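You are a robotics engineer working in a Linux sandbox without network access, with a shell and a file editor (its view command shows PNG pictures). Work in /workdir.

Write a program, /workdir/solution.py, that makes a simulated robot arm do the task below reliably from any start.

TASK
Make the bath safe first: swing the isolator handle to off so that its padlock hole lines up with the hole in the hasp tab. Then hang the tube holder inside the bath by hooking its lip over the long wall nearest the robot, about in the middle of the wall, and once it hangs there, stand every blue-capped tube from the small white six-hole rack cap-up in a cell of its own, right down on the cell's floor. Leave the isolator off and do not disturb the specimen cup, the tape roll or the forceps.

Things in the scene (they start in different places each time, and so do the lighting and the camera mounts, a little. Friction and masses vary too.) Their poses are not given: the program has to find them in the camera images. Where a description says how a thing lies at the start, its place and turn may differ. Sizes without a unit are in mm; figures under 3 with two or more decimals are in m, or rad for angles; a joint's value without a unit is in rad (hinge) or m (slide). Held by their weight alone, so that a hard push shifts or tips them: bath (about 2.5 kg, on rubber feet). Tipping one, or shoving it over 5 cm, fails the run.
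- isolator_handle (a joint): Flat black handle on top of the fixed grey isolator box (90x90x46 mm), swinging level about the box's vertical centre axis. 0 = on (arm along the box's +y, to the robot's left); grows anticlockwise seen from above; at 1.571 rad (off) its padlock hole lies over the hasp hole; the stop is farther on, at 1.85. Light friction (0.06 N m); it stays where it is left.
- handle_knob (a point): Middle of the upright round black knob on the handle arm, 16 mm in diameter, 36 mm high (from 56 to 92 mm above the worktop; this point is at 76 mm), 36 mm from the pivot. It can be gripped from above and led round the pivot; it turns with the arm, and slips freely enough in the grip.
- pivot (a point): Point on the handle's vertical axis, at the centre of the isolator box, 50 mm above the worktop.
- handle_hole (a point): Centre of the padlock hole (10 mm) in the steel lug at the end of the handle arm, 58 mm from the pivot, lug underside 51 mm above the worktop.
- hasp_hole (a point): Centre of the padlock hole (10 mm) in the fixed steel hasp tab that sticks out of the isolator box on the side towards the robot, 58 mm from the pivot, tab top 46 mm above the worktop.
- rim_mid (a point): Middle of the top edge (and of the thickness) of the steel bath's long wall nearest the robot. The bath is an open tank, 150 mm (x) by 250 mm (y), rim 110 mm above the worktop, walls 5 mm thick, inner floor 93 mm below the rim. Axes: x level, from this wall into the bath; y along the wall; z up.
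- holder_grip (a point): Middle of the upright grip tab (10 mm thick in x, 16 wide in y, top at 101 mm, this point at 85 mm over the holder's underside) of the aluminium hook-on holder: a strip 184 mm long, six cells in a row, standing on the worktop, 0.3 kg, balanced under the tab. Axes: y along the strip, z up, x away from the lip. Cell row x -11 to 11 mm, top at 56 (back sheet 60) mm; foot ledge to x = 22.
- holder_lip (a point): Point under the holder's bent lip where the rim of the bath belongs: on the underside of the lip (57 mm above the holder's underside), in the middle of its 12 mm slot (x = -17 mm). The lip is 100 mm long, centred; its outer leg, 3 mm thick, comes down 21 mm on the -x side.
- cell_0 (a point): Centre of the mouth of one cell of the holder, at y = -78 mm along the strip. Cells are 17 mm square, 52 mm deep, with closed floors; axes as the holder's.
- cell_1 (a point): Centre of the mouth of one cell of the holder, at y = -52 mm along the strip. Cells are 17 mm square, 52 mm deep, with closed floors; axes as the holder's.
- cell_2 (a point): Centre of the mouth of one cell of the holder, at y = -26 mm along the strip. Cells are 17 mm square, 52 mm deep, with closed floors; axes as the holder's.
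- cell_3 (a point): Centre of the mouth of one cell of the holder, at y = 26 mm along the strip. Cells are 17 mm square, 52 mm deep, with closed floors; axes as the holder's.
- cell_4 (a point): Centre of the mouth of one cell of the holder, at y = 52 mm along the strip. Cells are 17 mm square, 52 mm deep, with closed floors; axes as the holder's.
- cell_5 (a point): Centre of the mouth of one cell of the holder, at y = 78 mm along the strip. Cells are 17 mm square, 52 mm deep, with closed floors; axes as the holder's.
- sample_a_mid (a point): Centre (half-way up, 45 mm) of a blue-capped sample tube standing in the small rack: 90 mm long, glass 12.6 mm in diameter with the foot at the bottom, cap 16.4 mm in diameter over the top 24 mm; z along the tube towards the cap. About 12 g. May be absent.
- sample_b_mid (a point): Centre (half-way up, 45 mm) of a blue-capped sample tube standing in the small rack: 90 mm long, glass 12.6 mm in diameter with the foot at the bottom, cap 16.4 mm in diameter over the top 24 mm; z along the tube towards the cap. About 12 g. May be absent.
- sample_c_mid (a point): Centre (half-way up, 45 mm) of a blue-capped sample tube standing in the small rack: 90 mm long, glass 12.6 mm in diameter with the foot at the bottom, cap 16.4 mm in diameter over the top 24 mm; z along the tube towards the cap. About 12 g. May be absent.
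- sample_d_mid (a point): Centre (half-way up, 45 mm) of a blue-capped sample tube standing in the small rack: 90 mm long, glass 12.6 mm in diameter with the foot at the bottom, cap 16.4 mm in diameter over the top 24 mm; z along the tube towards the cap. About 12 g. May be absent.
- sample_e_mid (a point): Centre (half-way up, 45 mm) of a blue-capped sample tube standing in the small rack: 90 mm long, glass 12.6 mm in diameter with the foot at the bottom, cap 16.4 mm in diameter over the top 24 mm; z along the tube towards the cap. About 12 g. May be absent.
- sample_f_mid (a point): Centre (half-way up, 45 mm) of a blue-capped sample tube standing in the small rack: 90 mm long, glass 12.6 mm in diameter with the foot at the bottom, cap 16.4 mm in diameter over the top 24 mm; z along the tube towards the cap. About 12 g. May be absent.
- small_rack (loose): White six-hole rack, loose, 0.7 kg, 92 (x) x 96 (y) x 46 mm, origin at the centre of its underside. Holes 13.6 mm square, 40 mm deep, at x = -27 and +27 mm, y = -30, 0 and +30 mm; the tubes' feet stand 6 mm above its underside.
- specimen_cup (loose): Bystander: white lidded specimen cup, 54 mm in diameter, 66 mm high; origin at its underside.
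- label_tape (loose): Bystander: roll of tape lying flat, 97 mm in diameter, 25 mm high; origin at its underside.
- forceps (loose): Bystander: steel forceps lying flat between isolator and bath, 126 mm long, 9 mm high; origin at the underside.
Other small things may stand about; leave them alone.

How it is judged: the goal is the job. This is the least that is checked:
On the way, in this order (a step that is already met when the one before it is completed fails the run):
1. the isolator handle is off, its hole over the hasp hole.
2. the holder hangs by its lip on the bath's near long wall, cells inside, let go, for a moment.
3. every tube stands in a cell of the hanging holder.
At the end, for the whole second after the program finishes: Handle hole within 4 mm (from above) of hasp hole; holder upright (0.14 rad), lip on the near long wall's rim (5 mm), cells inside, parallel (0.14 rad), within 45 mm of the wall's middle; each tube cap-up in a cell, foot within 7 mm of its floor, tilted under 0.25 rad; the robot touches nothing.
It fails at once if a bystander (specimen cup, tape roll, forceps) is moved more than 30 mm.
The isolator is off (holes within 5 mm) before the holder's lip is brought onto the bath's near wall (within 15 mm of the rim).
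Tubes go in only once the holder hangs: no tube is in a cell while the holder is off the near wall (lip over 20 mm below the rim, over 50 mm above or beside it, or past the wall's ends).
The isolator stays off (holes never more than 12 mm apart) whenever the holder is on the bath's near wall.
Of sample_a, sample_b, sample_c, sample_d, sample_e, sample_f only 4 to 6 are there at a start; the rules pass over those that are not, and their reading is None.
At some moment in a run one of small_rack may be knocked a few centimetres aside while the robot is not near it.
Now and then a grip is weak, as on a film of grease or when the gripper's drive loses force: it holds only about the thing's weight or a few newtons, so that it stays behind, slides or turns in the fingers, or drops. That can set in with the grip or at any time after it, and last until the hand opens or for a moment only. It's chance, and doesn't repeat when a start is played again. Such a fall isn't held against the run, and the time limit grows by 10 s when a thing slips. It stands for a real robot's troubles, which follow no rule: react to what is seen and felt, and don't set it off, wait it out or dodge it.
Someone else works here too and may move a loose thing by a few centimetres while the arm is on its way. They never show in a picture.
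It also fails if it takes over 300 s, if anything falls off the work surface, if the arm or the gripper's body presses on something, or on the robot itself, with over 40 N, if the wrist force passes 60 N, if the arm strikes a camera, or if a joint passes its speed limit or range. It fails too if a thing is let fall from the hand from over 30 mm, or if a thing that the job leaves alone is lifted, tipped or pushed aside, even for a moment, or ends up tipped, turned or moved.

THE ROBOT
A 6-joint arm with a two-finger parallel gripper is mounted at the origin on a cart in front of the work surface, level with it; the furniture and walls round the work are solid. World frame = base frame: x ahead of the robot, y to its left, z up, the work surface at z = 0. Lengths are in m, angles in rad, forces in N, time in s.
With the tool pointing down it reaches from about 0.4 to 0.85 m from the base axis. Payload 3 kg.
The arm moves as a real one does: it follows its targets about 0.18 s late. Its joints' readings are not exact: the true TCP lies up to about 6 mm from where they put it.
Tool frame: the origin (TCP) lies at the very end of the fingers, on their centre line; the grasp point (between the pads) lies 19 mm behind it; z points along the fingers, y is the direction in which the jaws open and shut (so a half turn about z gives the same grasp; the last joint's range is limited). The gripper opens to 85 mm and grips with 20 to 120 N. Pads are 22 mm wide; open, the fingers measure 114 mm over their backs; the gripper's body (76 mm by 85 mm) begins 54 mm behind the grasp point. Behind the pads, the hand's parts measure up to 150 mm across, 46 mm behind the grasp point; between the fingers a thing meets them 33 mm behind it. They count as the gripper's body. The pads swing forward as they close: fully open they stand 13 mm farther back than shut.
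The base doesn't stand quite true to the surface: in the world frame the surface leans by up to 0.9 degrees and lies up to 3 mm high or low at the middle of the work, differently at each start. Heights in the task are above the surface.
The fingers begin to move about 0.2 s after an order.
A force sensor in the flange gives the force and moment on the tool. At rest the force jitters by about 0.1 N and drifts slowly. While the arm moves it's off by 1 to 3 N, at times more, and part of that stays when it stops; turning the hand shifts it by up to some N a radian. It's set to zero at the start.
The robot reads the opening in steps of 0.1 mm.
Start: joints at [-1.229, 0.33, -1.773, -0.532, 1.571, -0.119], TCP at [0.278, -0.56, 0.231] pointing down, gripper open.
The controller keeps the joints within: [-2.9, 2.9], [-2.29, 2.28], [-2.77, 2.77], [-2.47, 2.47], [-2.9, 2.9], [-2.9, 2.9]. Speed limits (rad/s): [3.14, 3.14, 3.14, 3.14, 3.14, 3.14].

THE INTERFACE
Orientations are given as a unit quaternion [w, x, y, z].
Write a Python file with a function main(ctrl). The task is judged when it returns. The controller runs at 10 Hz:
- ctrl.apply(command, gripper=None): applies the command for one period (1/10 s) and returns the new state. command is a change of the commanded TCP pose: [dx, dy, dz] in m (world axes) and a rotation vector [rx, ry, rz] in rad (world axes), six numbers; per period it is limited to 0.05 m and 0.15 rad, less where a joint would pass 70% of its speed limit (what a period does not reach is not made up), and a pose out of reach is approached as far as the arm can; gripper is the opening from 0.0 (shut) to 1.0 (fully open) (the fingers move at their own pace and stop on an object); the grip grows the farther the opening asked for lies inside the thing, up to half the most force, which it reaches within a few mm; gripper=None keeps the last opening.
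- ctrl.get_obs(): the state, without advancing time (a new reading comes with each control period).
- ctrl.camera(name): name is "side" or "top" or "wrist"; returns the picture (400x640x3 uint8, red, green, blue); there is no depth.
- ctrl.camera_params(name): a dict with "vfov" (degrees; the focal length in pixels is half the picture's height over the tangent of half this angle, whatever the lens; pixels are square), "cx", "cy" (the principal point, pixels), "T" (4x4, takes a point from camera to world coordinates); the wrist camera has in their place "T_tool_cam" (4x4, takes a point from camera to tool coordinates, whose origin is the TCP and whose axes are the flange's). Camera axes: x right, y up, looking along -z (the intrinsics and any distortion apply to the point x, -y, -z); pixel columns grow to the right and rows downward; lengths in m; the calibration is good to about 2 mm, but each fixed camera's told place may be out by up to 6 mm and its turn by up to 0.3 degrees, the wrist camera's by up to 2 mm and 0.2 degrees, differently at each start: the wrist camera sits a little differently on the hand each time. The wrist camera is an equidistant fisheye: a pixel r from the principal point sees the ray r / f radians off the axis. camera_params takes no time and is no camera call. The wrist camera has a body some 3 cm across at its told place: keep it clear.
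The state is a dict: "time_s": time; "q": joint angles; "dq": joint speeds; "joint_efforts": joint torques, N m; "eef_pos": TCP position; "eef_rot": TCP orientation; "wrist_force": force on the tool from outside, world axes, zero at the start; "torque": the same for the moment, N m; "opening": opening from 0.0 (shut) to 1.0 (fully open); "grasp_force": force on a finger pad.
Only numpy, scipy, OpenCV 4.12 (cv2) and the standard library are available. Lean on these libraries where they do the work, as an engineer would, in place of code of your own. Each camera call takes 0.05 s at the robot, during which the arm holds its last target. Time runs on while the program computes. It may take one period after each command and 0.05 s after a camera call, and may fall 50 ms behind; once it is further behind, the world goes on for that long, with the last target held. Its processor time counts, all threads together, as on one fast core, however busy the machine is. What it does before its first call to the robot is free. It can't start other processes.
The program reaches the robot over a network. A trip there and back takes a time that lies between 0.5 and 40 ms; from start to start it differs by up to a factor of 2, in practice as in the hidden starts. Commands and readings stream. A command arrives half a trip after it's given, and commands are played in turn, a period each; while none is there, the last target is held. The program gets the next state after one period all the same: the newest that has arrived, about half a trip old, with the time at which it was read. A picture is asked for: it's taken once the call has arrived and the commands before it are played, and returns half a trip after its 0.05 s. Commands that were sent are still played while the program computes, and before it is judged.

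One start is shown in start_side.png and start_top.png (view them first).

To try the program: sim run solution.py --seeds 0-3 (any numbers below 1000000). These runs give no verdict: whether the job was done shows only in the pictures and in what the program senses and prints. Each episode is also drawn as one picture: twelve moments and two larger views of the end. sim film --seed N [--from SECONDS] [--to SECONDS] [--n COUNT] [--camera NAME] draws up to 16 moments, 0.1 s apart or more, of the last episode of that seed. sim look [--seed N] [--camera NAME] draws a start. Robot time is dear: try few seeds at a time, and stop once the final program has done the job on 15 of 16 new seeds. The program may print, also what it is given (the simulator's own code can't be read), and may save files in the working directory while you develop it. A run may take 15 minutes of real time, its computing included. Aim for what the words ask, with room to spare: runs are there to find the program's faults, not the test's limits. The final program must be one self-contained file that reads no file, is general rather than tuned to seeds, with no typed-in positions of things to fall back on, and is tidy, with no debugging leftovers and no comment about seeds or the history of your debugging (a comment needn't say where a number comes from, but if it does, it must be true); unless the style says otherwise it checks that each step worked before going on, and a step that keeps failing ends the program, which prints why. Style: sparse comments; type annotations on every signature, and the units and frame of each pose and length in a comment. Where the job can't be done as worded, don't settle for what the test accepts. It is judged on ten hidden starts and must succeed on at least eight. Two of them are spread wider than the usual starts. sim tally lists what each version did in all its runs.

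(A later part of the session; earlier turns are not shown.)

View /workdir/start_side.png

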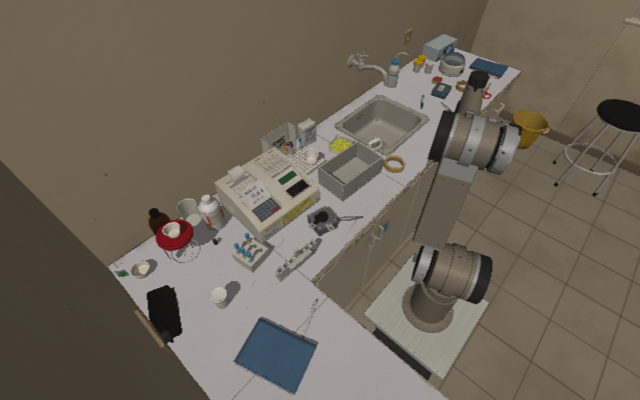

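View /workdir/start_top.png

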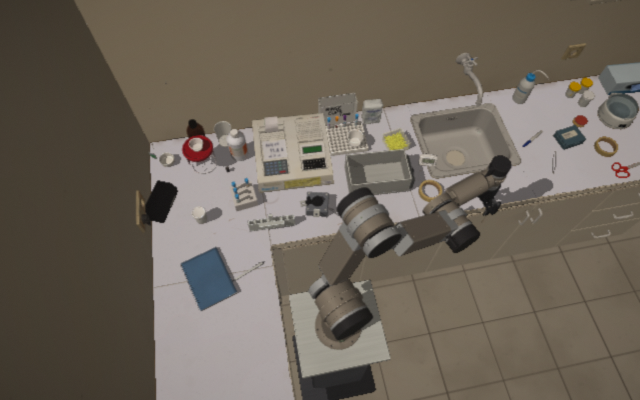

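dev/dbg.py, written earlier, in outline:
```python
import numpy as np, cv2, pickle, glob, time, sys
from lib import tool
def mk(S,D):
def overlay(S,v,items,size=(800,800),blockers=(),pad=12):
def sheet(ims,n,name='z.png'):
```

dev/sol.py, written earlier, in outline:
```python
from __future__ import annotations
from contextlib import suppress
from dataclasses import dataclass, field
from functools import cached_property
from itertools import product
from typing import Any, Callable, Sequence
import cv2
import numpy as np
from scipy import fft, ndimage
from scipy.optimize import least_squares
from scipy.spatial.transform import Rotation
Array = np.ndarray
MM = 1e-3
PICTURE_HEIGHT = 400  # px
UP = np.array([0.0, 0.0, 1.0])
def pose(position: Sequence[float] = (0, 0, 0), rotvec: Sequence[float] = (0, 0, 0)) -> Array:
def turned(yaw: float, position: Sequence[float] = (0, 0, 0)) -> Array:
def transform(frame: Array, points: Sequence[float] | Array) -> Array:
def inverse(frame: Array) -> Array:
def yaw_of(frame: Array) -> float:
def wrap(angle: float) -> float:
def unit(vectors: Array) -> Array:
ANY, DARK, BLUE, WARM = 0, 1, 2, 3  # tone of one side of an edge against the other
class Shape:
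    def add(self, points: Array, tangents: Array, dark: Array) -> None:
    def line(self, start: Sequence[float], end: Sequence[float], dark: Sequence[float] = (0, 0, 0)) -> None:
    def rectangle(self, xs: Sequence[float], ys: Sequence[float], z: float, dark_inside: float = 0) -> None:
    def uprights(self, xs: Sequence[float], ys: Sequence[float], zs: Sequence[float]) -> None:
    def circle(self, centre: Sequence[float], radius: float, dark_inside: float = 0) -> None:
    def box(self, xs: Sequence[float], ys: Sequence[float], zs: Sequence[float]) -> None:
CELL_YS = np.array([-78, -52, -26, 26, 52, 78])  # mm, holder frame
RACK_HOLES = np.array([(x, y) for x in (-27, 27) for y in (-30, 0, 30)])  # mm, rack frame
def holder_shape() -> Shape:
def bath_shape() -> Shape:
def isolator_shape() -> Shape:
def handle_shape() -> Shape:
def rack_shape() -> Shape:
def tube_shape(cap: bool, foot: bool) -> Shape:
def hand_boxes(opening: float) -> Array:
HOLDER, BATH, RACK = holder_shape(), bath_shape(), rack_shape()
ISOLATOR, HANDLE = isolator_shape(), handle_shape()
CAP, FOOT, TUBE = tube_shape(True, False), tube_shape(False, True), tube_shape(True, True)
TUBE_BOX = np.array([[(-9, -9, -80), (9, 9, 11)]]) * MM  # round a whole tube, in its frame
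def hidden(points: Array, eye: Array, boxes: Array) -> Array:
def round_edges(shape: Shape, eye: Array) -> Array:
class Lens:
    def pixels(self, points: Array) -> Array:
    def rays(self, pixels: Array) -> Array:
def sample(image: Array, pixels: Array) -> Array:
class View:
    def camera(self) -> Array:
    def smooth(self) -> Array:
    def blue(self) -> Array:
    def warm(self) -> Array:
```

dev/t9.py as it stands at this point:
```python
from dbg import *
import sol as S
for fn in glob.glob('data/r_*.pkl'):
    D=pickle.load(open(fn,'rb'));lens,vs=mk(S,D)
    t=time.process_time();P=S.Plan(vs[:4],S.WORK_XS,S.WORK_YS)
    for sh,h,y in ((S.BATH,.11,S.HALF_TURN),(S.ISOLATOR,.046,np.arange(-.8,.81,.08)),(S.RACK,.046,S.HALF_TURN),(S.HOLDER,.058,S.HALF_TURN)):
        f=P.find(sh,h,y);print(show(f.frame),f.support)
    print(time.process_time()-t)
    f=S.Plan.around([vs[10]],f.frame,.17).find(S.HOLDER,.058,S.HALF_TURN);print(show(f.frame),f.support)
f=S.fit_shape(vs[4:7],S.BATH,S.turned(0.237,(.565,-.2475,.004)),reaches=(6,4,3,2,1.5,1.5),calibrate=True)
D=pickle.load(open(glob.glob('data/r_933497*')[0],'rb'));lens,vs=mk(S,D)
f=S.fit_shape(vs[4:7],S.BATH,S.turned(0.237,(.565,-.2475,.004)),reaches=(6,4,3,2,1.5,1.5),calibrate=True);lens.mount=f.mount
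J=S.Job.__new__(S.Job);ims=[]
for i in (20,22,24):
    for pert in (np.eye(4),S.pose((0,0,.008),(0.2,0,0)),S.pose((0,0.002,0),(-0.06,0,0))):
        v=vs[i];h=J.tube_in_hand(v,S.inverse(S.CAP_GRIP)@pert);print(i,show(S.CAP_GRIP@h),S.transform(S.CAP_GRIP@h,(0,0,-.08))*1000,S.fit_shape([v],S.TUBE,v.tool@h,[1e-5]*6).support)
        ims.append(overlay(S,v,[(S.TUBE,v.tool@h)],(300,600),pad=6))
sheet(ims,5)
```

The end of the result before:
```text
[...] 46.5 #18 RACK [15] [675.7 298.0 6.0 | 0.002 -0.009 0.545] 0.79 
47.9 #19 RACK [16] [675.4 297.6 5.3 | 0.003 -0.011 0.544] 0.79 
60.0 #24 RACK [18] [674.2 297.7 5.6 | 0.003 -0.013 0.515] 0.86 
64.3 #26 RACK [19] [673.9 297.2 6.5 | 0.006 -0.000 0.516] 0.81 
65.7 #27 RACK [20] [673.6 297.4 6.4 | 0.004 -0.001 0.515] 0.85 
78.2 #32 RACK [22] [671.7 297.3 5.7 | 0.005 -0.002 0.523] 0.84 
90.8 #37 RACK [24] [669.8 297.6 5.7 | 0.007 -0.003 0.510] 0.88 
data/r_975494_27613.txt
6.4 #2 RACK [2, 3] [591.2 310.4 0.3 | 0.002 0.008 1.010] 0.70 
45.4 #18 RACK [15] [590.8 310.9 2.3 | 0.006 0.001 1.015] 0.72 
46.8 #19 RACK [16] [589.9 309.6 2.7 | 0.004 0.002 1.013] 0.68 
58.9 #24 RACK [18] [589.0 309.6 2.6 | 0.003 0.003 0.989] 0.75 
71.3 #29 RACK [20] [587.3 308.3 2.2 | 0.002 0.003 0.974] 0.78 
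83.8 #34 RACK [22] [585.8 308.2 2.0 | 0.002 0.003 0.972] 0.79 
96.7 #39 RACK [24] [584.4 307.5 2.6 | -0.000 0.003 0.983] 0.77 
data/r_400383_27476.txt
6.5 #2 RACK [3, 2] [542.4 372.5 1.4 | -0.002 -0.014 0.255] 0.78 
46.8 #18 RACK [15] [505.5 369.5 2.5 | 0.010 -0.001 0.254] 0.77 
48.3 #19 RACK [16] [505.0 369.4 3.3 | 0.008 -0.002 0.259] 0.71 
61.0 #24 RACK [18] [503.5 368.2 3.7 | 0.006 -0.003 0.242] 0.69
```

```bash
cd /workdir && cat > dev/t13.py <<'E'
from dbg import *
from scipy.spatial.transform import Rotation as R
D=pickle.load(open(glob.glob('data/r_*%s*.pkl'%sys.argv[1])[-1],'rb'))
np.set_printoptions(precision=2,suppress=True,linewidth=220)
for a,b in eval(sys.argv[2]):
  L=[l for l in D['log'] if a<=l['time_s']<=b]
  p0=L[0]['eef_pos'];r0=R.from_quat(L[0]['eef_rot'],scalar_first=True);q0=L[0]['q'];br=np.arctan2(p0[1],p0[0]);Rz=R.from_rotvec((0,0,-br));c=np.zeros(3)
  for l in L:
    c=c+l['cmd'][:3]
    print('%.2f'%l['time_s'],'cmd',Rz.apply(c)*1000,'pos',Rz.apply(l['eef_pos']-p0)*1000,'rot',Rz.apply((R.from_quat(l['eef_rot'],scalar_first=True)*r0.inv()).as_rotvec())*1000,'q',(l['q']-q0)[1:4]*1000,'F',Rz.apply(l['wrist_force']),'gap %.1f'%(l['opening']*85),'eff',l['joint_efforts'][1:4])
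  print()
E
cd dev && PYTHONPATH=. true; cd ..; python3 dev/t13.py 230266_34934 "[(82.4,85.8),(57.7,59.4),(31.5,34.5)]"
```

```text
82.58 cmd [-0.01 -0.01 -0.39] pos [0. 0. 0.] rot [0. 0. 0.] q [0. 0. 0.] F [-0.38  3.51  0.3 ] gap 31.9 eff [-13.67   2.96 -13.34]
82.67 cmd [-0.04 -0.04 -2.49] pos [-0.03  0.03 -0.27] rot [0.01 0.02 0.03] q [ 0.54 -0.23 -0.75] F [-0.39  3.33  0.45] gap 31.9 eff [-12.93   2.76 -13.45]
82.78 cmd [-0.11 -0.09 -6.2 ] pos [-0.05  0.04 -1.32] rot [0.04 0.02 0.02] q [ 2.83 -0.89 -3.7 ] F [-1.19  3.7   0.03] gap 31.9 eff [-12.24   2.58 -13.59]
82.88 cmd [ -0.18  -0.16 -10.2 ] pos [-0.09  0.04 -3.61] rot [0.07 0.1  0.01] q [ 7.85 -2.23 -9.97] F [-0.05  3.52  0.05] gap 31.9 eff [-12.32   2.55 -13.64]
82.97 cmd [ -0.26  -0.22 -14.2 ] pos [-0.19  0.05 -6.92] rot [ 0.1   0.33 -0.21] q [ 15.05  -4.07 -18.78] F [-0.53  3.68  0.15] gap 31.9 eff [-12.7    2.52 -13.64]
83.08 cmd [ -0.33  -0.28 -18.19] pos [ -0.28   0.07 -10.65] rot [ 0.13  0.5  -5.03] q [ 23.31  -6.03 -28.81] F [-0.71  3.39 -0.21] gap 31.9 eff [-12.98   2.43 -13.65]
83.17 cmd [ -0.4   -0.34 -22.19] pos [ -0.35   0.08 -14.55] rot [ 0.13  0.61 -8.75] q [ 32.06  -7.94 -39.35] F [0.28 3.83 0.07] gap 31.9 eff [-13.17   2.3  -13.64]
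83.28 cmd [ -0.47  -0.4  -26.19] pos [ -0.42   0.09 -18.51] rot [  0.14   0.71 -12.23] q [ 41.04  -9.74 -50.01] F [0.07 3.83 0.28] gap 31.9 eff [-13.32   2.15 -13.63]
83.38 cmd [ -0.54  -0.46 -30.19] pos [ -0.49   0.1  -22.49] rot [  0.15   0.78 -15.49] q [ 50.14 -11.42 -60.72] F [-0.32  4.18  0.04] gap 31.9 eff [-13.47   2.   -13.63]
83.47 cmd [ -0.61  -0.52 -34.03] pos [ -0.55   0.11 -26.47] rot [  0.14   0.86 -18.64] q [ 59.34 -12.93 -71.34] F [-0.4   3.49  0.31] gap 31.9 eff [-13.68   1.85 -13.62]
83.58 cmd [ -0.66  -0.56 -36.46] pos [ -0.63   0.11 -30.35] rot [  0.15   0.94 -21.62] q [ 68.36 -14.31 -81.64] F [-0.17  3.96  0.7 ] gap 31.9 eff [-14.45   1.82 -13.52]
83.67 cmd [ -0.67  -0.57 -37.07] pos [ -0.72   0.13 -33.64] rot [  0.17   1.12 -24.08] q [ 75.98 -15.39 -90.17] F [-0.14  2.75  0.43] gap 31.9 eff [-15.45   1.82 -13.39]
83.78 cmd [ -0.67  -0.57 -37.07] pos [ -0.76   0.13 -35.68] rot [  0.17   1.17 -25.64] q [ 80.8  -16.01 -95.55] F [-0.29  2.99  0.01] gap 31.9 eff [-15.7    1.71 -13.31]
83.88 cmd [ -0.67  -0.57 -37.07] pos [ -0.76   0.12 -36.63] rot [  0.16   1.11 -26.43] q [ 83.08 -16.28 -98.16] F [-0.12  3.15 -0.01] gap 31.9 eff [-15.47   1.57 -13.3 ]
83.97 cmd [ -0.67  -0.57 -37.07] pos [ -0.75   0.12 -36.99] rot [  0.16   1.04 -26.73] q [ 83.98 -16.39 -99.23] F [-0.1   3.38 -0.09] gap 31.9 eff [-15.28   1.49 -13.29]
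84.08 cmd [ -0.67  -0.57 -37.07] pos [ -0.73   0.12 -37.11] rot [  0.15   0.98 -26.87] q [ 84.3  -16.41 -99.64] F [-0.32  3.55  0.17] gap 31.9 eff [-15.2    1.47 -13.3 ]
84.17 cmd [ -0.67  -0.57 -37.07] pos [ -0.74   0.12 -37.17] rot [  0.15   0.99 -26.92] q [ 84.43 -16.43 -99.78] F [-0.26  3.65  0.02] gap 31.9 eff [-15.17   1.46 -13.3 ]
84.28 cmd [ -0.67  -0.57 -37.07] pos [ -0.75   0.13 -37.19] rot [  0.16   1.   -26.93] q [ 84.48 -16.45 -99.83] F [-0.35  3.33  0.01] gap 22.4 eff [-15.16   1.42 -13.3 ]
84.38 cmd [ -0.67  -0.57 -37.07] pos [ -0.63  -0.13 -37.07] rot [  0.06   0.51 -27.31] q [  84.47  -16.43 -100.3 ] F [-0.31  2.66  2.63] gap 14.6 eff [-15.05   1.37 -12.52]
84.47 cmd [ -0.67  -0.57 -37.07] pos [ -0.63  -0.12 -37.07] rot [  0.06   0.51 -27.29] q [  84.47  -16.43 -100.3 ] F [-0.52  3.05  2.52] gap 14.6 eff [-15.04   1.32 -12.23]
84.58 cmd [ -0.67  -0.56 -36.37] pos [ -0.64  -0.11 -37.09] rot [  0.07   0.55 -27.28] q [  84.49  -16.43 -100.28] F [-0.77  2.91  2.77] gap 14.6 eff [-16.61   1.34 -11.66]
84.67 cmd [ -0.66  -0.55 -32.4 ] pos [ -0.64  -0.12 -37.08] rot [  0.07   0.53 -27.3 ] q [  84.47  -16.44 -100.29] F [-0.95  3.07  2.68] gap 14.6 eff [-31.48   2.01  -8.3 ]
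84.78 cmd [ -0.64  -0.53 -24.47] pos [ -0.64  -0.11 -37.04] rot [  0.06   0.52 -27.28] q [  84.37  -16.46 -100.21] F [-0.38  2.62  1.07] gap 14.6 eff [-80.46   5.09   4.51]
84.88 cmd [ -0.62  -0.5  -14.57] pos [ -1.92   0.05 -34.22] rot [  0.56   5.03 -27.27] q [ 74.69 -16.45 -86.  ] F [ 0.7   3.76 -2.1 ] gap 14.6 eff [-80.8   13.19   2.8 ]
84.97 cmd [-0.61 -0.47 -4.66] pos [ -3.01   0.17 -26.97] rot [  0.78   7.09 -27.29] q [ 55.34 -16.45 -64.57] F [ 1.06  4.09 -2.06] gap 14.6 eff [-77.82  28.17   3.22]
85.08 cmd [-0.59 -0.44  3.27] pos [ -3.58   0.24 -17.94] rot [  0.89   8.05 -27.3 ] q [ 33.16 -14.26 -39.23] F [-0.02  3.88 -0.83] gap 14.6 eff [-76.32  34.68   2.67]
85.17 cmd [-0.58 -0.43  7.23] pos [-2.37  0.09 -7.68] rot [  0.56   5.03 -27.3 ] q [ 12.29  -7.93 -15.07] F [-0.63  3.97  0.04] gap 14.6 eff [-73.    34.07   2.46]
85.28 cmd [-0.58 -0.43  7.93] pos [-1.7   0.02 -0.13] rot [  0.39   3.41 -27.3 ] q [-3.22 -2.97  3.76] F [-0.88  3.21 -1.02] gap 14.6 eff [-71.78  34.92   1.74]
85.38 cmd [-0.58 -0.43 10.01] pos [-1.25 -0.03  4.34] rot [  0.29   2.26 -27.28] q [-12.12   0.2   14.67] F [-0.21  3.85 -0.71] gap 14.6 eff [-72.35  34.73   2.2 ]
85.47 cmd [-0.58 -0.43 21.99] pos [-1.07 -0.05  7.46] rot [  0.25   1.93 -27.28] q [-18.54   2.51  23.08] F [ 0.21  3.12 -1.45] gap 14.6 eff [-77.56  36.36   2.92]
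85.58 cmd [-0.58 -0.43 46.78] pos [-1.06 -0.06 13.9 ] rot [  0.32   2.5  -27.29] q [-32.43   7.38  42.42] F [-0.57  3.35 -1.63] gap 14.6 eff [-83.32  38.51   4.07]
85.67 cmd [-0.58 -0.43 79.64] pos [-0.75 -0.1  28.5 ] rot [  0.32   2.71 -27.29] q [-62.31  19.84  84.96] F [-0.24  2.99 -2.82] gap 14.6 eff [-84.17  40.05   4.96]
85.78 cmd [ -0.67  -0.57 109.68] pos [-0.09 -0.17 51.88] rot [  0.3    2.38 -27.29] q [-106.9    43.62  153.  ] F [-0.28  3.51 -0.85] gap 14.6 eff [-79.29  40.31   4.93]

57.71 cmd [0. 0. 0.] pos [0. 0. 0.] rot [0. 0. 0.] q [0. 0. 0.] F [-0.18  3.69  0.25] gap 31.9 eff [-10.53  -0.37 -13.29]
57.81 cmd [0. 0. 0.] pos [ 0.   -0.01 -0.13] rot [-0.01 -0.03 -0.05] q [ 0.38 -0.06 -0.48] F [-0.16  3.35  0.23] gap 31.9 eff [-10.44  -0.4  -13.3 ]
57.91 cmd [0. 0. 0.] pos [-0.01 -0.   -0.19] rot [ 0.   -0.02 -0.02] q [ 0.55 -0.09 -0.66] F [-0.21  3.34  0.15] gap 31.9 eff [-10.42  -0.41 -13.3 ]
58.01 cmd [0. 0. 0.] pos [-0.01 -0.   -0.21] rot [-0.02 -0.02 -0.02] q [ 0.6  -0.09 -0.71] F [-0.13  3.22  0.07] gap 22.4 eff [-10.4   -0.45 -13.31]
58.11 cmd [0. 0. 0.] pos [ 0.14 -0.04 -0.07] rot [-0.14 -0.6  -0.04] q [ 0.58 -0.05 -1.25] F [-0.76  2.49  2.68] gap 14.6 eff [-10.29  -0.5  -12.39]
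58.21 cmd [0. 0. 0.] pos [ 0.13 -0.03 -0.07] rot [-0.1  -0.59 -0.03] q [ 0.59 -0.06 -1.25] F [-0.9   2.38  2.81] gap 14.6 eff [-10.27  -0.55 -12.05]
58.31 cmd [0.  0.  0.7] pos [ 0.13 -0.03 -0.08] rot [-0.11 -0.57 -0.02] q [ 0.6  -0.07 -1.24] F [-0.52  2.42  2.81] gap 14.6 eff [-12.13  -0.53 -11.38]
58.41 cmd [0.01 0.   4.66] pos [ 0.12 -0.03 -0.08] rot [-0.11 -0.57 -0.04] q [ 0.6  -0.08 -1.26] F [-0.6   2.57  2.61] gap 14.6 eff [-29.64   0.2   -7.47]
58.51 cmd [ 0.02  0.   12.59] pos [ 0.05 -0.02  0.06] rot [-0.09 -0.37 -0.02] q [ 0.03 -0.11 -0.51] F [-0.08  2.88 -0.53] gap 14.6 eff [-76.87   3.57   4.41]
58.61 cmd [ 0.03  0.   22.5 ] pos [-1.29  0.13  3.3 ] rot [ 0.49  4.09 -0.09] q [-12.45  -0.1   16.47] F [ 1.57  3.03 -1.54] gap 14.6 eff [-74.78  12.41   3.15]
58.71 cmd [ 0.04  0.   32.41] pos [-2.51  0.28 10.43] rot [ 0.78  6.28 -0.09] q [-34.8   -0.08  41.05] F [ 2.19  2.09 -0.28] gap 14.6 eff [-72.26  28.72   3.37]
58.81 cmd [ 0.05  0.01 40.34] pos [-2.79  0.41 19.59] rot [ 1.26  6.58 -0.1 ] q [-60.43   3.07  70.19] F [-0.9   2.58 -1.32] gap 14.6 eff [-70.38  32.68   2.77]
58.91 cmd [ 0.06  0.01 44.3 ] pos [-1.57  0.28 29.62] rot [ 0.94  3.67 -0.08] q [-84.55   9.75  98.06] F [-0.39  3.17 -0.61] gap 14.6 eff [-67.    32.5    2.45]
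59.01 cmd [ 0.06  0.01 45.  ] pos [-0.96  0.2  37.  ] rot [ 0.75  2.24 -0.08] q [-102.55   14.86  119.73] F [-1.02  3.8   0.06] gap 14.6 eff [-65.6   33.48   1.65]
59.11 cmd [ 0.06  0.01 47.08] pos [-0.48  0.14 41.47] rot [ 0.6   0.96 -0.08] q [-112.97   18.21  132.21] F [-0.34  3.02 -0.95] gap 14.6 eff [-65.96  33.04   2.24]
59.21 cmd [ 0.06  0.01 59.06] pos [-0.29  0.11 44.56] rot [ 0.55  0.67 -0.09] q [-120.49   20.68  141.91] F [ 0.09  2.91 -1.36] gap 14.6 eff [-71.58  34.71   3.09]
59.31 cmd [ 0.06  0.01 83.86] pos [-0.26  0.11 51.02] rot [ 0.63  1.22 -0.08] q [-136.85   25.98  164.12] F [-0.17  3.17 -1.4 ] gap 14.6 eff [-77.4   36.73   4.36]

31.58 cmd [-0.04 -0.03 -4.  ] pos [0. 0. 0.] rot [0. 0. 0.] q [0. 0. 0.] F [-1.38 -0.84 -0.26] gap 31.9 eff [  0.37  -2.67 -13.83]
31.68 cmd [-0.07 -0.07 -8.  ] pos [-0.02 -0.04 -3.98] rot [-0.18  0.17 -0.  ] q [ 15.21  -1.89 -16.97] F [-1.4   0.18  0.2 ] gap 31.9 eff [  0.1   -2.96 -13.83]
31.78 cmd [ -0.1  -0.1 -11.8] pos [-0.05 -0.09 -7.96] rot [-0.38  0.38 -0.02] q [ 30.54  -3.58 -33.8 ] F [-2.17 -0.41  0.06] gap 31.9 eff [ -0.29  -3.25 -13.8 ]
31.88 cmd [ -0.12  -0.12 -14.13] pos [ -0.09  -0.13 -11.83] rot [-0.57  0.61 -0.02] q [ 45.5   -5.06 -50.05] F [-1.9  -0.55  0.03] gap 31.9 eff [ -1.48  -3.45 -13.62]
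31.98 cmd [ -0.13  -0.12 -14.66] pos [ -0.16  -0.17 -15.06] rot [-0.67  0.87 -0.97] q [ 57.94  -6.18 -63.35] F [-1.06 -0.92  0.14] gap 31.9 eff [ -2.93  -3.61 -13.38]
32.08 cmd [ -0.13  -0.12 -14.66] pos [ -0.2   -0.18 -17.06] rot [-0.76  1.01 -1.67] q [ 65.71  -6.82 -71.62] F [-1.59 -0.81 -0.19] gap 31.9 eff [ -3.37  -3.78 -13.28]
32.18 cmd [ -0.13  -0.12 -14.66] pos [ -0.2   -0.19 -17.98] rot [-0.83  1.02 -1.68] q [ 69.35  -7.1  -75.55] F [-1.34 -0.31  0.02] gap 31.9 eff [ -3.16  -3.9  -13.28]
32.28 cmd [ -0.13  -0.12 -14.66] pos [ -0.19  -0.2  -18.32] rot [-0.86  0.92 -2.91] q [ 70.79  -7.21 -77.18] F [-1.5  -0.75  0.04] gap 31.9 eff [ -2.96  -3.98 -13.28]
32.38 cmd [ -0.13  -0.12 -14.66] pos [ -0.18  -0.2  -18.44] rot [-0.86  0.9  -2.96] q [ 71.31  -7.24 -77.76] F [-1.46 -0.66 -0.01] gap 31.9 eff [ -2.87  -4.   -13.3 ]
32.48 cmd [ -0.13  -0.12 -14.66] pos [ -0.17  -0.2  -18.49] rot [-0.87  0.88 -2.93] q [ 71.51  -7.25 -77.99] F [-1.38 -0.57 -0.03] gap 31.9 eff [ -2.83  -4.01 -13.3 ]
32.58 cmd [ -0.13  -0.12 -14.66] pos [ -0.17  -0.2  -18.51] rot [-0.87  0.88 -2.95] q [ 71.57  -7.25 -78.05] F [-1.54 -0.45 -0.05] gap 22.4 eff [ -2.83  -4.03 -13.3 ]
32.68 cmd [ -0.13  -0.12 -14.66] pos [ -0.1   -0.26 -18.44] rot [-0.97  0.67 -3.01] q [ 71.55  -7.17 -78.17] F [-0.02 -1.12 -0.17] gap 9.0 eff [ -2.73  -4.05 -12.68]
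32.78 cmd [ -0.13  -0.12 -14.66] pos [ -0.12  -0.27 -18.45] rot [-1.04  0.63 -2.99] q [ 71.6   -7.26 -78.35] F [-1.56 -0.51 -0.09] gap 9.0 eff [ -2.69  -4.06 -12.89]
32.88 cmd [ -0.13  -0.12 -10.39] pos [ -0.12  -0.26 -18.46] rot [-1.03  0.66 -2.99] q [ 71.61  -7.26 -78.34] F [-1.49 -0.49  0.11] gap 9.0 eff [-18.98  -3.5  -10.12]
32.98 cmd [-0.13 -0.12 -0.72] pos [ -0.12  -0.28 -18.  ] rot [-1.1   0.49 -3.03] q [ 69.89  -7.26 -76.79] F [-0.59 -0.86 -2.75] gap 9.0 eff [-70.94   0.52   4.37]
33.08 cmd [-0.13 -0.12  0.34] pos [ -1.68  -0.04 -14.37] rot [-0.37  5.26 -3.  ] q [ 50.57  -7.29 -52.68] F [-1.62 -1.23 -4.35] gap 9.0 eff [-62.75  10.19   1.35]
33.18 cmd [-0.13 -0.12  0.34] pos [-2.42  0.07 -9.79] rot [-0.25  6.03 -3.01] q [ 31.2   -7.29 -32.54] F [-1.53 -1.11 -4.4 ] gap 9.0 eff [-58.7   19.65   1.27]
33.28 cmd [-0.13 -0.12  0.34] pos [-2.79  0.14 -7.29] rot [-0.24  6.16 -3.  ] q [ 20.86  -7.29 -22.06] F [-1.66 -0.84 -4.05] gap 9.0 eff [-58.88  28.11   1.23]
33.38 cmd [-0.13 -0.12  0.34] pos [-2.57  0.1  -5.98] rot [-0.32  5.62 -3.  ] q [ 16.35  -6.45 -17.25] F [-1.5  -0.2  -4.38] gap 9.0 eff [-59.7   29.31   1.07]
33.48 cmd [-0.13 -0.12  0.34] pos [-1.51 -0.06 -4.77] rot [-0.64  3.43 -3.01] q [ 14.42  -4.3  -15.39] F [-2.41 -0.81 -4.16] gap 9.0 eff [-59.61  29.06   1.3 ]
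33.58 cmd [-0.13 -0.12  0.34] pos [-0.99 -0.14 -4.22] rot [-0.79  2.44 -3.02] q [ 13.6   -3.2  -14.47] F [-1.67 -0.53 -4.32] gap 9.0 eff [-59.81  29.22   1.27]
33.77 cmd [-0.13 -0.12  1.24] pos [-0.51 -0.22 -3.76] rot [-0.91  1.54 -3.03] q [ 12.98  -2.2  -13.75] F [-1.8  -0.76 -3.78] gap 9.0 eff [-60.5   29.36   1.39]
33.87 cmd [-0.13 -0.12  6.74] pos [-0.42 -0.23 -3.16] rot [-0.95  1.43 -2.98] q [ 10.88  -1.72 -11.3 ] F [-2.04 -0.92 -4.01] gap 9.0 eff [-63.6   29.81   1.97]
33.97 cmd [-0.13 -0.12 19.24] pos [-0.4  -0.23 -0.44] rot [-0.92  1.59 -3.02] q [ 0.34 -0.16  0.97] F [-1.98 -0.62 -4.31] gap 9.0 eff [-68.11  30.72   2.96]
34.07 cmd [-0.13 -0.12 38.74] pos [-0.28 -0.24  6.74] rot [-0.87  1.74 -3.  ] q [-26.87   4.41  32.9 ] F [-1.35 -0.44 -4.33] gap 9.0 eff [-71.08  32.03   3.95]
34.17 cmd [-0.13 -0.12 62.84] pos [ 0.04 -0.29 19.65] rot [-0.87  1.77 -3.  ] q [-74.17  14.33  90.15] F [-1.4  -0.64 -4.12] gap 9.0 eff [-71.18  33.78   4.67]
34.27 cmd [-0.13 -0.12 87.37] pos [ 0.53 -0.36 38.01] rot [-0.9   1.65 -2.98] q [-138.02   31.87  171.42] F [-0.39 -2.15 -5.66] gap 9.0 eff [-67.48  35.45   4.72]
34.37 cmd [ -0.13  -0.12 108.07] pos [ 0.99 -0.44 59.75] rot [-0.96  1.28 -3.  ] q [-208.26   56.97  266.39] F [-0.7  -1.   -4.44] gap 9.0 eff [-61.48  36.63   4.12]
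34.47 cmd [ -0.13  -0.12 122.06] pos [ 1.14 -0.46 81.62] rot [-1.05  0.76 -2.99] q [-273.11   86.21  359.96] F [-1.67 -1.31 -4.13] gap 9.0 eff [-55.33  37.18   3.14]
```

```bash
cd /workdir && cat > dev/exp4.py <<'E'

def main(ctrl):
    np.set_printoptions(precision=1,suppress=True,linewidth=220)
    log=[]
    class Rec:
        def apply(s,c,g=None):
            o=ctrl.apply(c,g); log.append(o); return o
        def __getattr__(s,n): return getattr(ctrl,n)
    j=Job(Rec());arm=j.arm
    j.survey();j.calibrate();j.find_rack()
    grip=j.rack@pose(RACK_CAPS[j.waiting[0]])@CAP_GRIP
    grip=shifted(grip,UP*0.004)
    out=unit(grip[:3,3]*(1,1,0));print('radius',np.hypot(*grip[:2,3])*1000)
    at=lambda z,o=0: shifted(grip,(UP*z+out*o)*MM)
    def kick(o,wait,v,fade=20):
        def f():
            for _ in range(wait): arm.step(at(0,o))
            T=0.045/v
            for t in np.arange(.1,T+.36,.1):
                z=45*progress(t,T,.35); arm.step(at(z,o*max(0,1-z/fade)))
        return f
    def slow():
        arm.move(at(6))
        for _ in range(5): arm.step()
        arm.move(at(45),speed=.1)
    S={'base':lambda:arm.move(at(45),speed=.1),'v04':lambda:arm.move(at(45),speed=.04),'slow':slow,
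       'k2w0':kick(2,0,.1),'k2w1':kick(2,1,.1),'k1.5w2':kick(1.5,2,.1),'k1w3':kick(1,3,.1),'k1.5w1v06':kick(1.5,1,.06),'k1.5w2f40':kick(1.5,2,.1,40),'k1w2v06':kick(1,2,.06)}
    for n,f in S.items():
        arm.travel(at(37),0.15);arm.settle();arm.feel(grip,.04,6)
        for _ in range(5): arm.step()
        T0=arm.tool;i=len(log);t0=log[-1]['time_s'];f();t1=log[-1]['time_s'];arm.move(at(75))
        d=[]
        for l in log[i:]:
            T=pose(l['eef_pos'],Rotation.from_quat(l['eef_rot'],scalar_first=True).as_rotvec())
            e=(transform(T,(0,0,.06))-transform(T0,(0,0,.06)))*1000
            if e[2]<41: d.append(e@out)
        print(n,'%.1fs'%(t1-t0),'min %.1f max %.1f'%(min(d),max(d)),np.array(d))
E
cat dev/sol.py dev/exp4.py > dev/run3.py; time sim run dev/run3.py --seeds 1-4 2>&1 | cut -c1-200
```

```text
seed 1: ran (65.47 s, 1.59 s of it while the program computed)
  peaks (forces smoothed over 0.04 s; joint_speed as a share of its limit): {'wrist_N': 1.52, 'joint_speed': 0.59}
  printed:
    radius 638.9000330039626
    base 0.8s min -3.0 max -0.0 [-0.  -0.  -0.  -1.5 -3.  -2.9 -1.5 -0.8]
    v04 1.5s min -2.7 max 0.0 [ 0.   0.   0.  -0.4 -1.3 -2.  -2.7 -2.3 -1.3 -0.7 -0.4 -0.2 -0.1]
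    slow 1.5s min -2.0 max 0.0 [ 0.   0.  -0.3 -0.9 -0.9 -0.9 -0.9 -0.9 -1.1 -1.5 -2.  -1.  -0.5 -0.1]
    k2w0 0.8s min -2.9 max -0.0 [-0.  -0.1 -0.6 -2.9 -1.7 -0.8 -0.3 -0.1]
    k2w1 0.9s min -1.6 max 0.0 [-0.  -0.4 -0.5 -0.9 -1.6 -0.9 -0.4 -0.1  0. ]
    k1.5w2 1.0s min -1.5 max 0.1 [-0.  -0.3 -0.5 -0.5 -1.  -1.5 -0.8 -0.4 -0.1  0.1]
    k1w3 1.1s min -2.1 max 0.1 [-0.  -0.2 -0.3 -0.4 -0.4 -1.1 -2.1 -1.  -0.4 -0.1  0.1]
    k1.5w1v06 1.2s min -2.4 max 0.0 [-0.  -0.3 -0.4 -0.4 -2.4 -1.2 -0.6 -0.4 -0.2 -0.1  0. ]
    k1.5w2f40 1.0s min -1.3 max 0.2 [-0.  -0.3 -0.5 -0.5 -0.9 -1.3 -0.4  0.1  0.2  0.2]
    k1w2v06 1.3s min -2.1 max 0.0 [-0.  -0.2 -0.3 -0.3 -0.3 -2.1 -1.7 -0.9 -0.5 -0.2 -0.1  0. ]
seed 2: ran (64.68 s, 1.43 s of it while the program computed)
  peaks (forces smoothed over 0.04 s; joint_speed as a share of its limit): {'wrist_N': 1.31, 'joint_speed': 0.6}; upsets: ['holder was moved 19 mm at 19.7 s']
  printed:
    radius 678.9289925973627
    base 0.8s min -3.0 max 0.0 [-0.   0.   0.  -1.4 -3.  -2.8 -1.4 -0.7]
    v04 1.5s min -2.8 max 0.0 [ 0.   0.   0.  -0.2 -1.4 -2.  -2.8 -2.1 -1.2 -0.7 -0.4 -0.2 -0.1]
    slow 1.5s min -1.7 max -0.0 [-0.  -0.  -0.2 -1.  -1.  -1.  -1.  -1.  -1.1 -1.6 -1.7 -0.8 -0.3 -0. ]
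    k2w0 0.8s min -2.8 max -0.0 [-0.  -0.1 -0.3 -2.8 -1.6 -0.8 -0.3 -0.1]
    k2w1 0.9s min -1.6 max 0.1 [-0.  -0.4 -0.5 -0.5 -1.6 -0.9 -0.4 -0.1  0.1]
    k1.5w2 1.0s min -1.5 max 0.1 [-0.  -0.3 -0.5 -0.5 -0.6 -1.5 -0.8 -0.3 -0.   0.1]
    k1w3 1.1s min -2.1 max 0.1 [-0.  -0.2 -0.3 -0.4 -0.4 -0.8 -2.1 -1.  -0.4 -0.1  0.1]
    k1.5w1v06 1.2s min -2.0 max 0.0 [-0.  -0.3 -0.4 -0.4 -2.  -1.3 -0.6 -0.3 -0.2 -0.1  0.   0. ]
    k1.5w2f40 1.0s min -1.3 max 0.2 [-0.  -0.3 -0.5 -0.5 -0.4 -1.3 -0.4  0.1  0.2  0.2]
    k1w2v06 1.3s min -2.1 max 0.1 [-0.  -0.2 -0.3 -0.3 -0.3 -2.1 -1.6 -0.8 -0.4 -0.2 -0.1  0.   0.1]
seed 3: ran (66.04 s, 1.49 s of it while the program computed)
  peaks (forces smoothed over 0.04 s; joint_speed as a share of its limit): {'wrist_N': 1.38, 'joint_speed': 0.61}; upsets: ['holder was moved 25 mm at 17.7 s']
  printed:
    radius 621.9908811638495
    base 0.8s min -3.2 max -0.0 [-0.  -0.  -0.  -1.6 -3.2 -2.8 -1.4 -0.7]
    v04 1.5s min -2.9 max 0.0 [-0.   0.  -0.  -0.4 -1.5 -2.1 -2.9 -2.1 -1.2 -0.7 -0.4 -0.2 -0.1]
    slow 1.5s min -1.7 max -0.0 [-0.  -0.  -0.4 -1.  -1.  -1.  -1.  -1.  -1.2 -1.6 -1.7 -0.8 -0.3 -0. ]
    k2w0 0.8s min -2.8 max -0.0 [-0.  -0.1 -0.7 -2.8 -1.6 -0.8 -0.3 -0.1]
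    k2w1 0.9s min -1.6 max 0.1 [-0.  -0.3 -0.4 -1.  -1.6 -0.9 -0.4 -0.1  0.1]
    k1.5w2 1.0s min -1.5 max 0.0 [-0.  -0.3 -0.5 -0.5 -1.1 -1.5 -0.9 -0.4 -0.1  0. ]
    k1w3 1.1s min -2.1 max 0.1 [-0.  -0.2 -0.3 -0.4 -0.4 -1.1 -2.1 -1.  -0.4 -0.1  0.1]
    k1.5w1v06 1.2s min -2.4 max 0.0 [-0.  -0.3 -0.4 -0.4 -2.4 -1.2 -0.6 -0.3 -0.2 -0.1  0. ]
    k1.5w2f40 1.0s min -1.2 max 0.2 [-0.  -0.3 -0.5 -0.5 -1.  -1.2 -0.4  0.1  0.2  0.2]
    k1w2v06 1.3s min -2.2 max 0.0 [-0.  -0.2 -0.3 -0.3 -0.3 -2.2 -1.7 -0.8 -0.4 -0.2 -0.   0. ]
seed 4: ran (65.23 s, 1.57 s of it while the program computed)
  peaks (forces smoothed over 0.04 s; joint_speed as a share of its limit): {'wrist_N': 1.36, 'joint_speed': 0.59}
  printed:
    radius 660.8956626363837
    base 0.8s min -3.0 max -0.0 [-0.  -0.  -0.  -1.5 -3.  -2.8 -1.5 -0.7]
    v04 1.5s min -2.7 max 0.0 [-0.   0.  -0.  -0.3 -1.4 -2.  -2.7 -2.2 -1.2 -0.7 -0.4 -0.2 -0.1]
    slow 1.5s min -1.9 max -0.0 [-0.  -0.  -0.3 -1.  -1.  -0.9 -0.9 -1.  -1.1 -1.5 -1.9 -1.  -0.4 -0.1]
    k2w0 0.8s min -2.9 max -0.0 [-0.  -0.1 -0.6 -2.9 -1.6 -0.8 -0.3 -0.1]
    k2w1 0.9s min -1.6 max 0.1 [-0.  -0.4 -0.5 -0.8 -1.6 -0.9 -0.4 -0.1  0.1]
    k1.5w2 1.0s min -1.5 max 0.1 [-0.  -0.3 -0.5 -0.5 -0.9 -1.5 -0.8 -0.3 -0.1  0.1]
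    k1w3 1.1s min -2.1 max 0.1 [-0.  -0.2 -0.3 -0.4 -0.4 -1.1 -2.1 -1.  -0.4 -0.1  0.1]
    k1.5w1v06 1.2s min -2.3 max 0.0 [-0.  -0.3 -0.4 -0.4 -2.3 -1.2 -0.6 -0.3 -0.1 -0.1  0. ]
    k1.5w2f40 1.0s min -1.3 max 0.2 [-0.  -0.3 -0.5 -0.5 -0.7 -1.3 -0.4  0.1  0.2  0.2]
    k1w2v06 1.3s min -2.2 max 0.0 [-0.  -0.2 -0.3 -0.3 -0.3 -2.2 -1.7 -0.8 -0.4 -0.2 -0.1  0. ]
seed 1 drawn, picture: /workdir/pics/film_34_1.png
seed 2 drawn, picture: /workdir/pics/film_34_2.png
seed 3 drawn, picture: /workdir/pics/film_34_3.png
seed 4 drawn, picture: /workdir/pics/film_34_4.png
4 run

real	4m30.655s
user	0m0.103s
sys	0m0.045s
```

```bash
cd /workdir && cat > dev/t14.py <<'E'
from dbg import *
import sol as S
rows=[];ims=[]
for fn in sorted(glob.glob('data/r_*.pkl')):
    D=pickle.load(open(fn,'rb'))
    if 'fits' not in D: continue
    lens,vs=mk(S,D);seen=set()
    for k,f in enumerate(D['fits']):
        if f['n']=='CAP' and len(f['idx'])==1 and f['idx'][0]<len(vs) and vs[f['idx'][0]].opening*85<17 and f['idx'][0] not in seen:
            i=f['idx'][0];seen.add(i);v=vs[i]
            rows.append(dict(fn=fn[7:-4],i=i,im=v.image,tool=v.tool,opening=v.opening,mount=f['mount'],focal=lens.focal,centre=lens.centre))
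pickle.dump(rows,open('dev/inhand.pkl','wb'));print(len(rows))
np.set_printoptions(precision=2,suppress=True,linewidth=220)
for n,r in enumerate(rows):
    v=S.View(r['im'],r['tool'],r['opening'],S.Lens(r['focal'],r['centre'],r['mount']))
    c=v.project(S.transform(v.tool@S.inverse(S.CAP_GRIP),(0,0,-.05))).astype(int)
    im=cv2.resize(r['im'][c[1]-30:c[1]+30,c[0]-20:c[0]+20,::-1],None,fx=3,fy=3,interpolation=cv2.INTER_NEAREST)
    cv2.putText(im,str(n),(2,14),0,.5,(0,255,255),1);ims.append(im)
sheet(ims,16)
E
python3 dev/t14.py
```

View /workdir/z.png

```text
59
```

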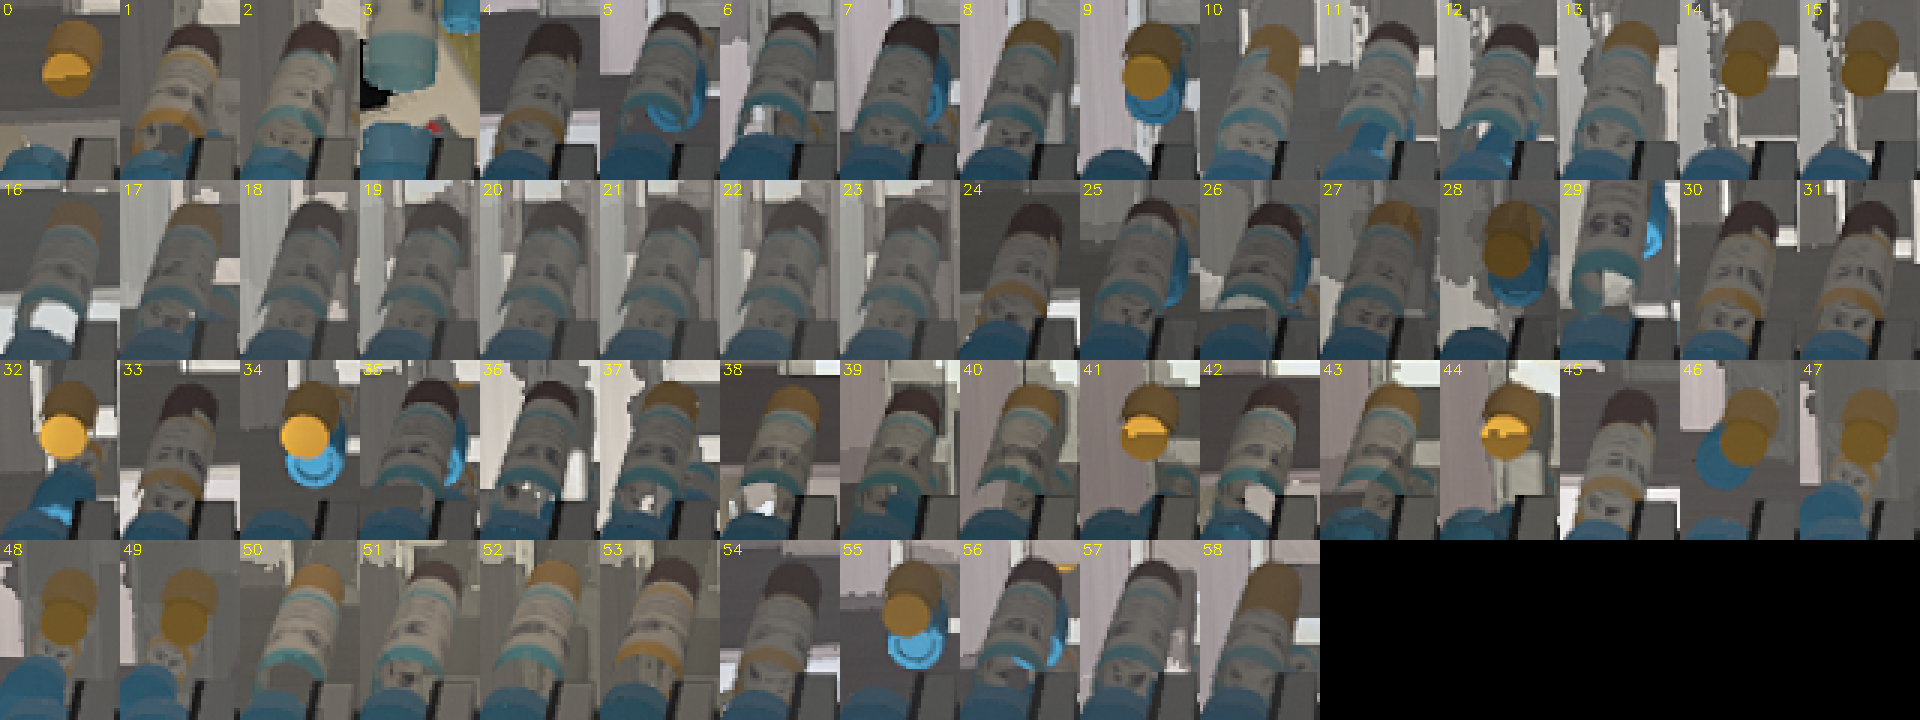

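```bash
cd /workdir && cat > dev/t15.py <<'E'
from dbg import *
import sol as S
rows=pickle.load(open('dev/inhand.pkl','rb'))
np.set_printoptions(precision=2,suppress=True,linewidth=220)
for n in (18,19,17,1,4,35,39,40,51,53,54,56,57,26):
    r=rows[n];v=S.View(r['im'],r['tool'],r['opening'],S.Lens(r['focal'],r['centre'],r['mount']))
    T=v.tool@S.inverse(S.CAP_GRIP)
    P=v.project(S.transform(T,[(0,-.0053,z) for z in np.arange(-.100,-.045,.003)]))
    c=S.sample(v.smooth,P[None])[0]
    g=np.median(v.smooth.reshape(-1,3),axis=0)
    print(n,'tint %.2f'%np.log((g[0]+10)/(g[1]+10)),np.log((c[:,0]+10)/(c[:,1]+10)));print('     ',c[:,1].astype(int))
E
python3 dev/t15.py
```

```text
18 tint 0.01 [ 0.03  0.03  0.04  0.04  0.03  0.04  0.05  0.05  0.06  0.05  0.06  0.06  0.07  0.01 -0.04  0.02  0.02  0.02  0.03]
      [ 88  89 107 116 116 126 166 146  74  64  65  65  64  72  89  96  93  90  92]
19 tint 0.01 [ 0.02  0.   -0.02 -0.02 -0.01  0.01  0.03  0.04  0.06  0.06  0.07  0.06  0.07  0.01 -0.04  0.02  0.02  0.02  0.02]
      [146 196 202 202 202 190 129 102  73  66  67  68  66  73  91  98  95  92  94]
17 tint 0.02 [ 0.02  0.02  0.03  0.04  0.04  0.04  0.03  0.05  0.1   0.13  0.12  0.13  0.08 -0.02 -0.07  0.01  0.02  0.02  0.02]
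      [ 91  90 109 120 126 135 152 165 100  80  81  81  86  96  93  92  91  92  93]
1 tint 0.06 [0.03 0.03 0.03 0.04 0.03 0.04 0.04 0.04 0.11 0.19 0.19 0.19 0.14 0.07 0.16 0.07 0.05 0.05 0.05]
      [107 120 142 132 119 136 123 104  68  51  52  51  65 119 109 112 115 112 115]
4 tint 0.01 [0.   0.01 0.01 0.01 0.01 0.01 0.02 0.06 0.14 0.14 0.15 0.14 0.14 0.14 0.06 0.01 0.02 0.01 0.01]
      [ 84  92 121 135 133 131  90  58  42  42  41  42  41  47  81  93  90  92  97]
35 tint 0.03 [ 0.01  0.02  0.01  0.01  0.02  0.02  0.02  0.08  0.16  0.15  0.16  0.15 -0.   -0.14 -0.03  0.03  0.03  0.03  0.03]
      [ 82  95 110 110 110 110 102  65  42  43  43  44  88  91  88  88  86  84  95]
39 tint 0.02 [ 0.02  0.02  0.02  0.02  0.02  0.02  0.02  0.02  0.02  0.13  0.18  0.18  0.18  0.11 -0.04 -0.1   0.02  0.04  0.04]
      [ 76 112 150 158 158 157 156 131  74  52  47  47  46  66 107 100  97 102 103]
40 tint 0.01 [ 0.01  0.02  0.02  0.02  0.02  0.02  0.02  0.03  0.15  0.22  0.22  0.22  0.15  0.01 -0.12  0.03  0.05  0.05  0.05]
      [ 78 116 153 153 141 136 134 121  91  81  81  81  89 109 104 107 110 108 107]
51 tint 0.08 [ 0.03  0.03  0.03  0.03  0.03  0.03  0.03  0.08  0.14  0.15  0.14  0.07  0.04 -0.07 -0.05  0.07  0.06  0.07  0.07]
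      [143 154 164 147 109 100  99  81  66  66  74 125 132 126 123 124 121 123 125]
53 tint 0.09 [0.03 0.03 0.03 0.03 0.03 0.03 0.05 0.14 0.17 0.17 0.16 0.12 0.11 0.15 0.07 0.07 0.06 0.07 0.06]
      [ 91  92  92  92  92  91  80  61  59  59  58  75 115 111 115 111 112 114 115]
54 tint 0.02 [0.05 0.05 0.05 0.05 0.06 0.05 0.05 0.05 0.1  0.11 0.1  0.12 0.11 0.11 0.09 0.04 0.03 0.03 0.03]
      [ 94  93 129 137 132 129 103  71  58  55  55  54  55  55  77  98 101 101  99]
56 tint 0.02 [ 0.05  0.05  0.05  0.06  0.06  0.06  0.06  0.09  0.11  0.11  0.11  0.07 -0.   -0.13 -0.01  0.02  0.02  0.02  0.03]
      [ 93  95 148 162 160 160 134  75  55  56  55  66  97  94  94  92  96  96  92]
57 tint 0.01 [ 0.05  0.05  0.05  0.06  0.06  0.06  0.06  0.07  0.11  0.11  0.1   0.04  0.01 -0.09 -0.07  0.03  0.03  0.04  0.03]
      [ 92  93 142 158 155 155 155 103  55  56  60  94 103  97  96  98  96  98  99]
26 tint 0.02 [ 0.01  0.02  0.02  0.02  0.01  0.02  0.01  0.02  0.09  0.16  0.15  0.15  0.11 -0.06 -0.11  0.02  0.03  0.03  0.03]
      [76 78 85 89 89 88 89 84 57 40 41 40 49 82 82 79 76 77 86]
```

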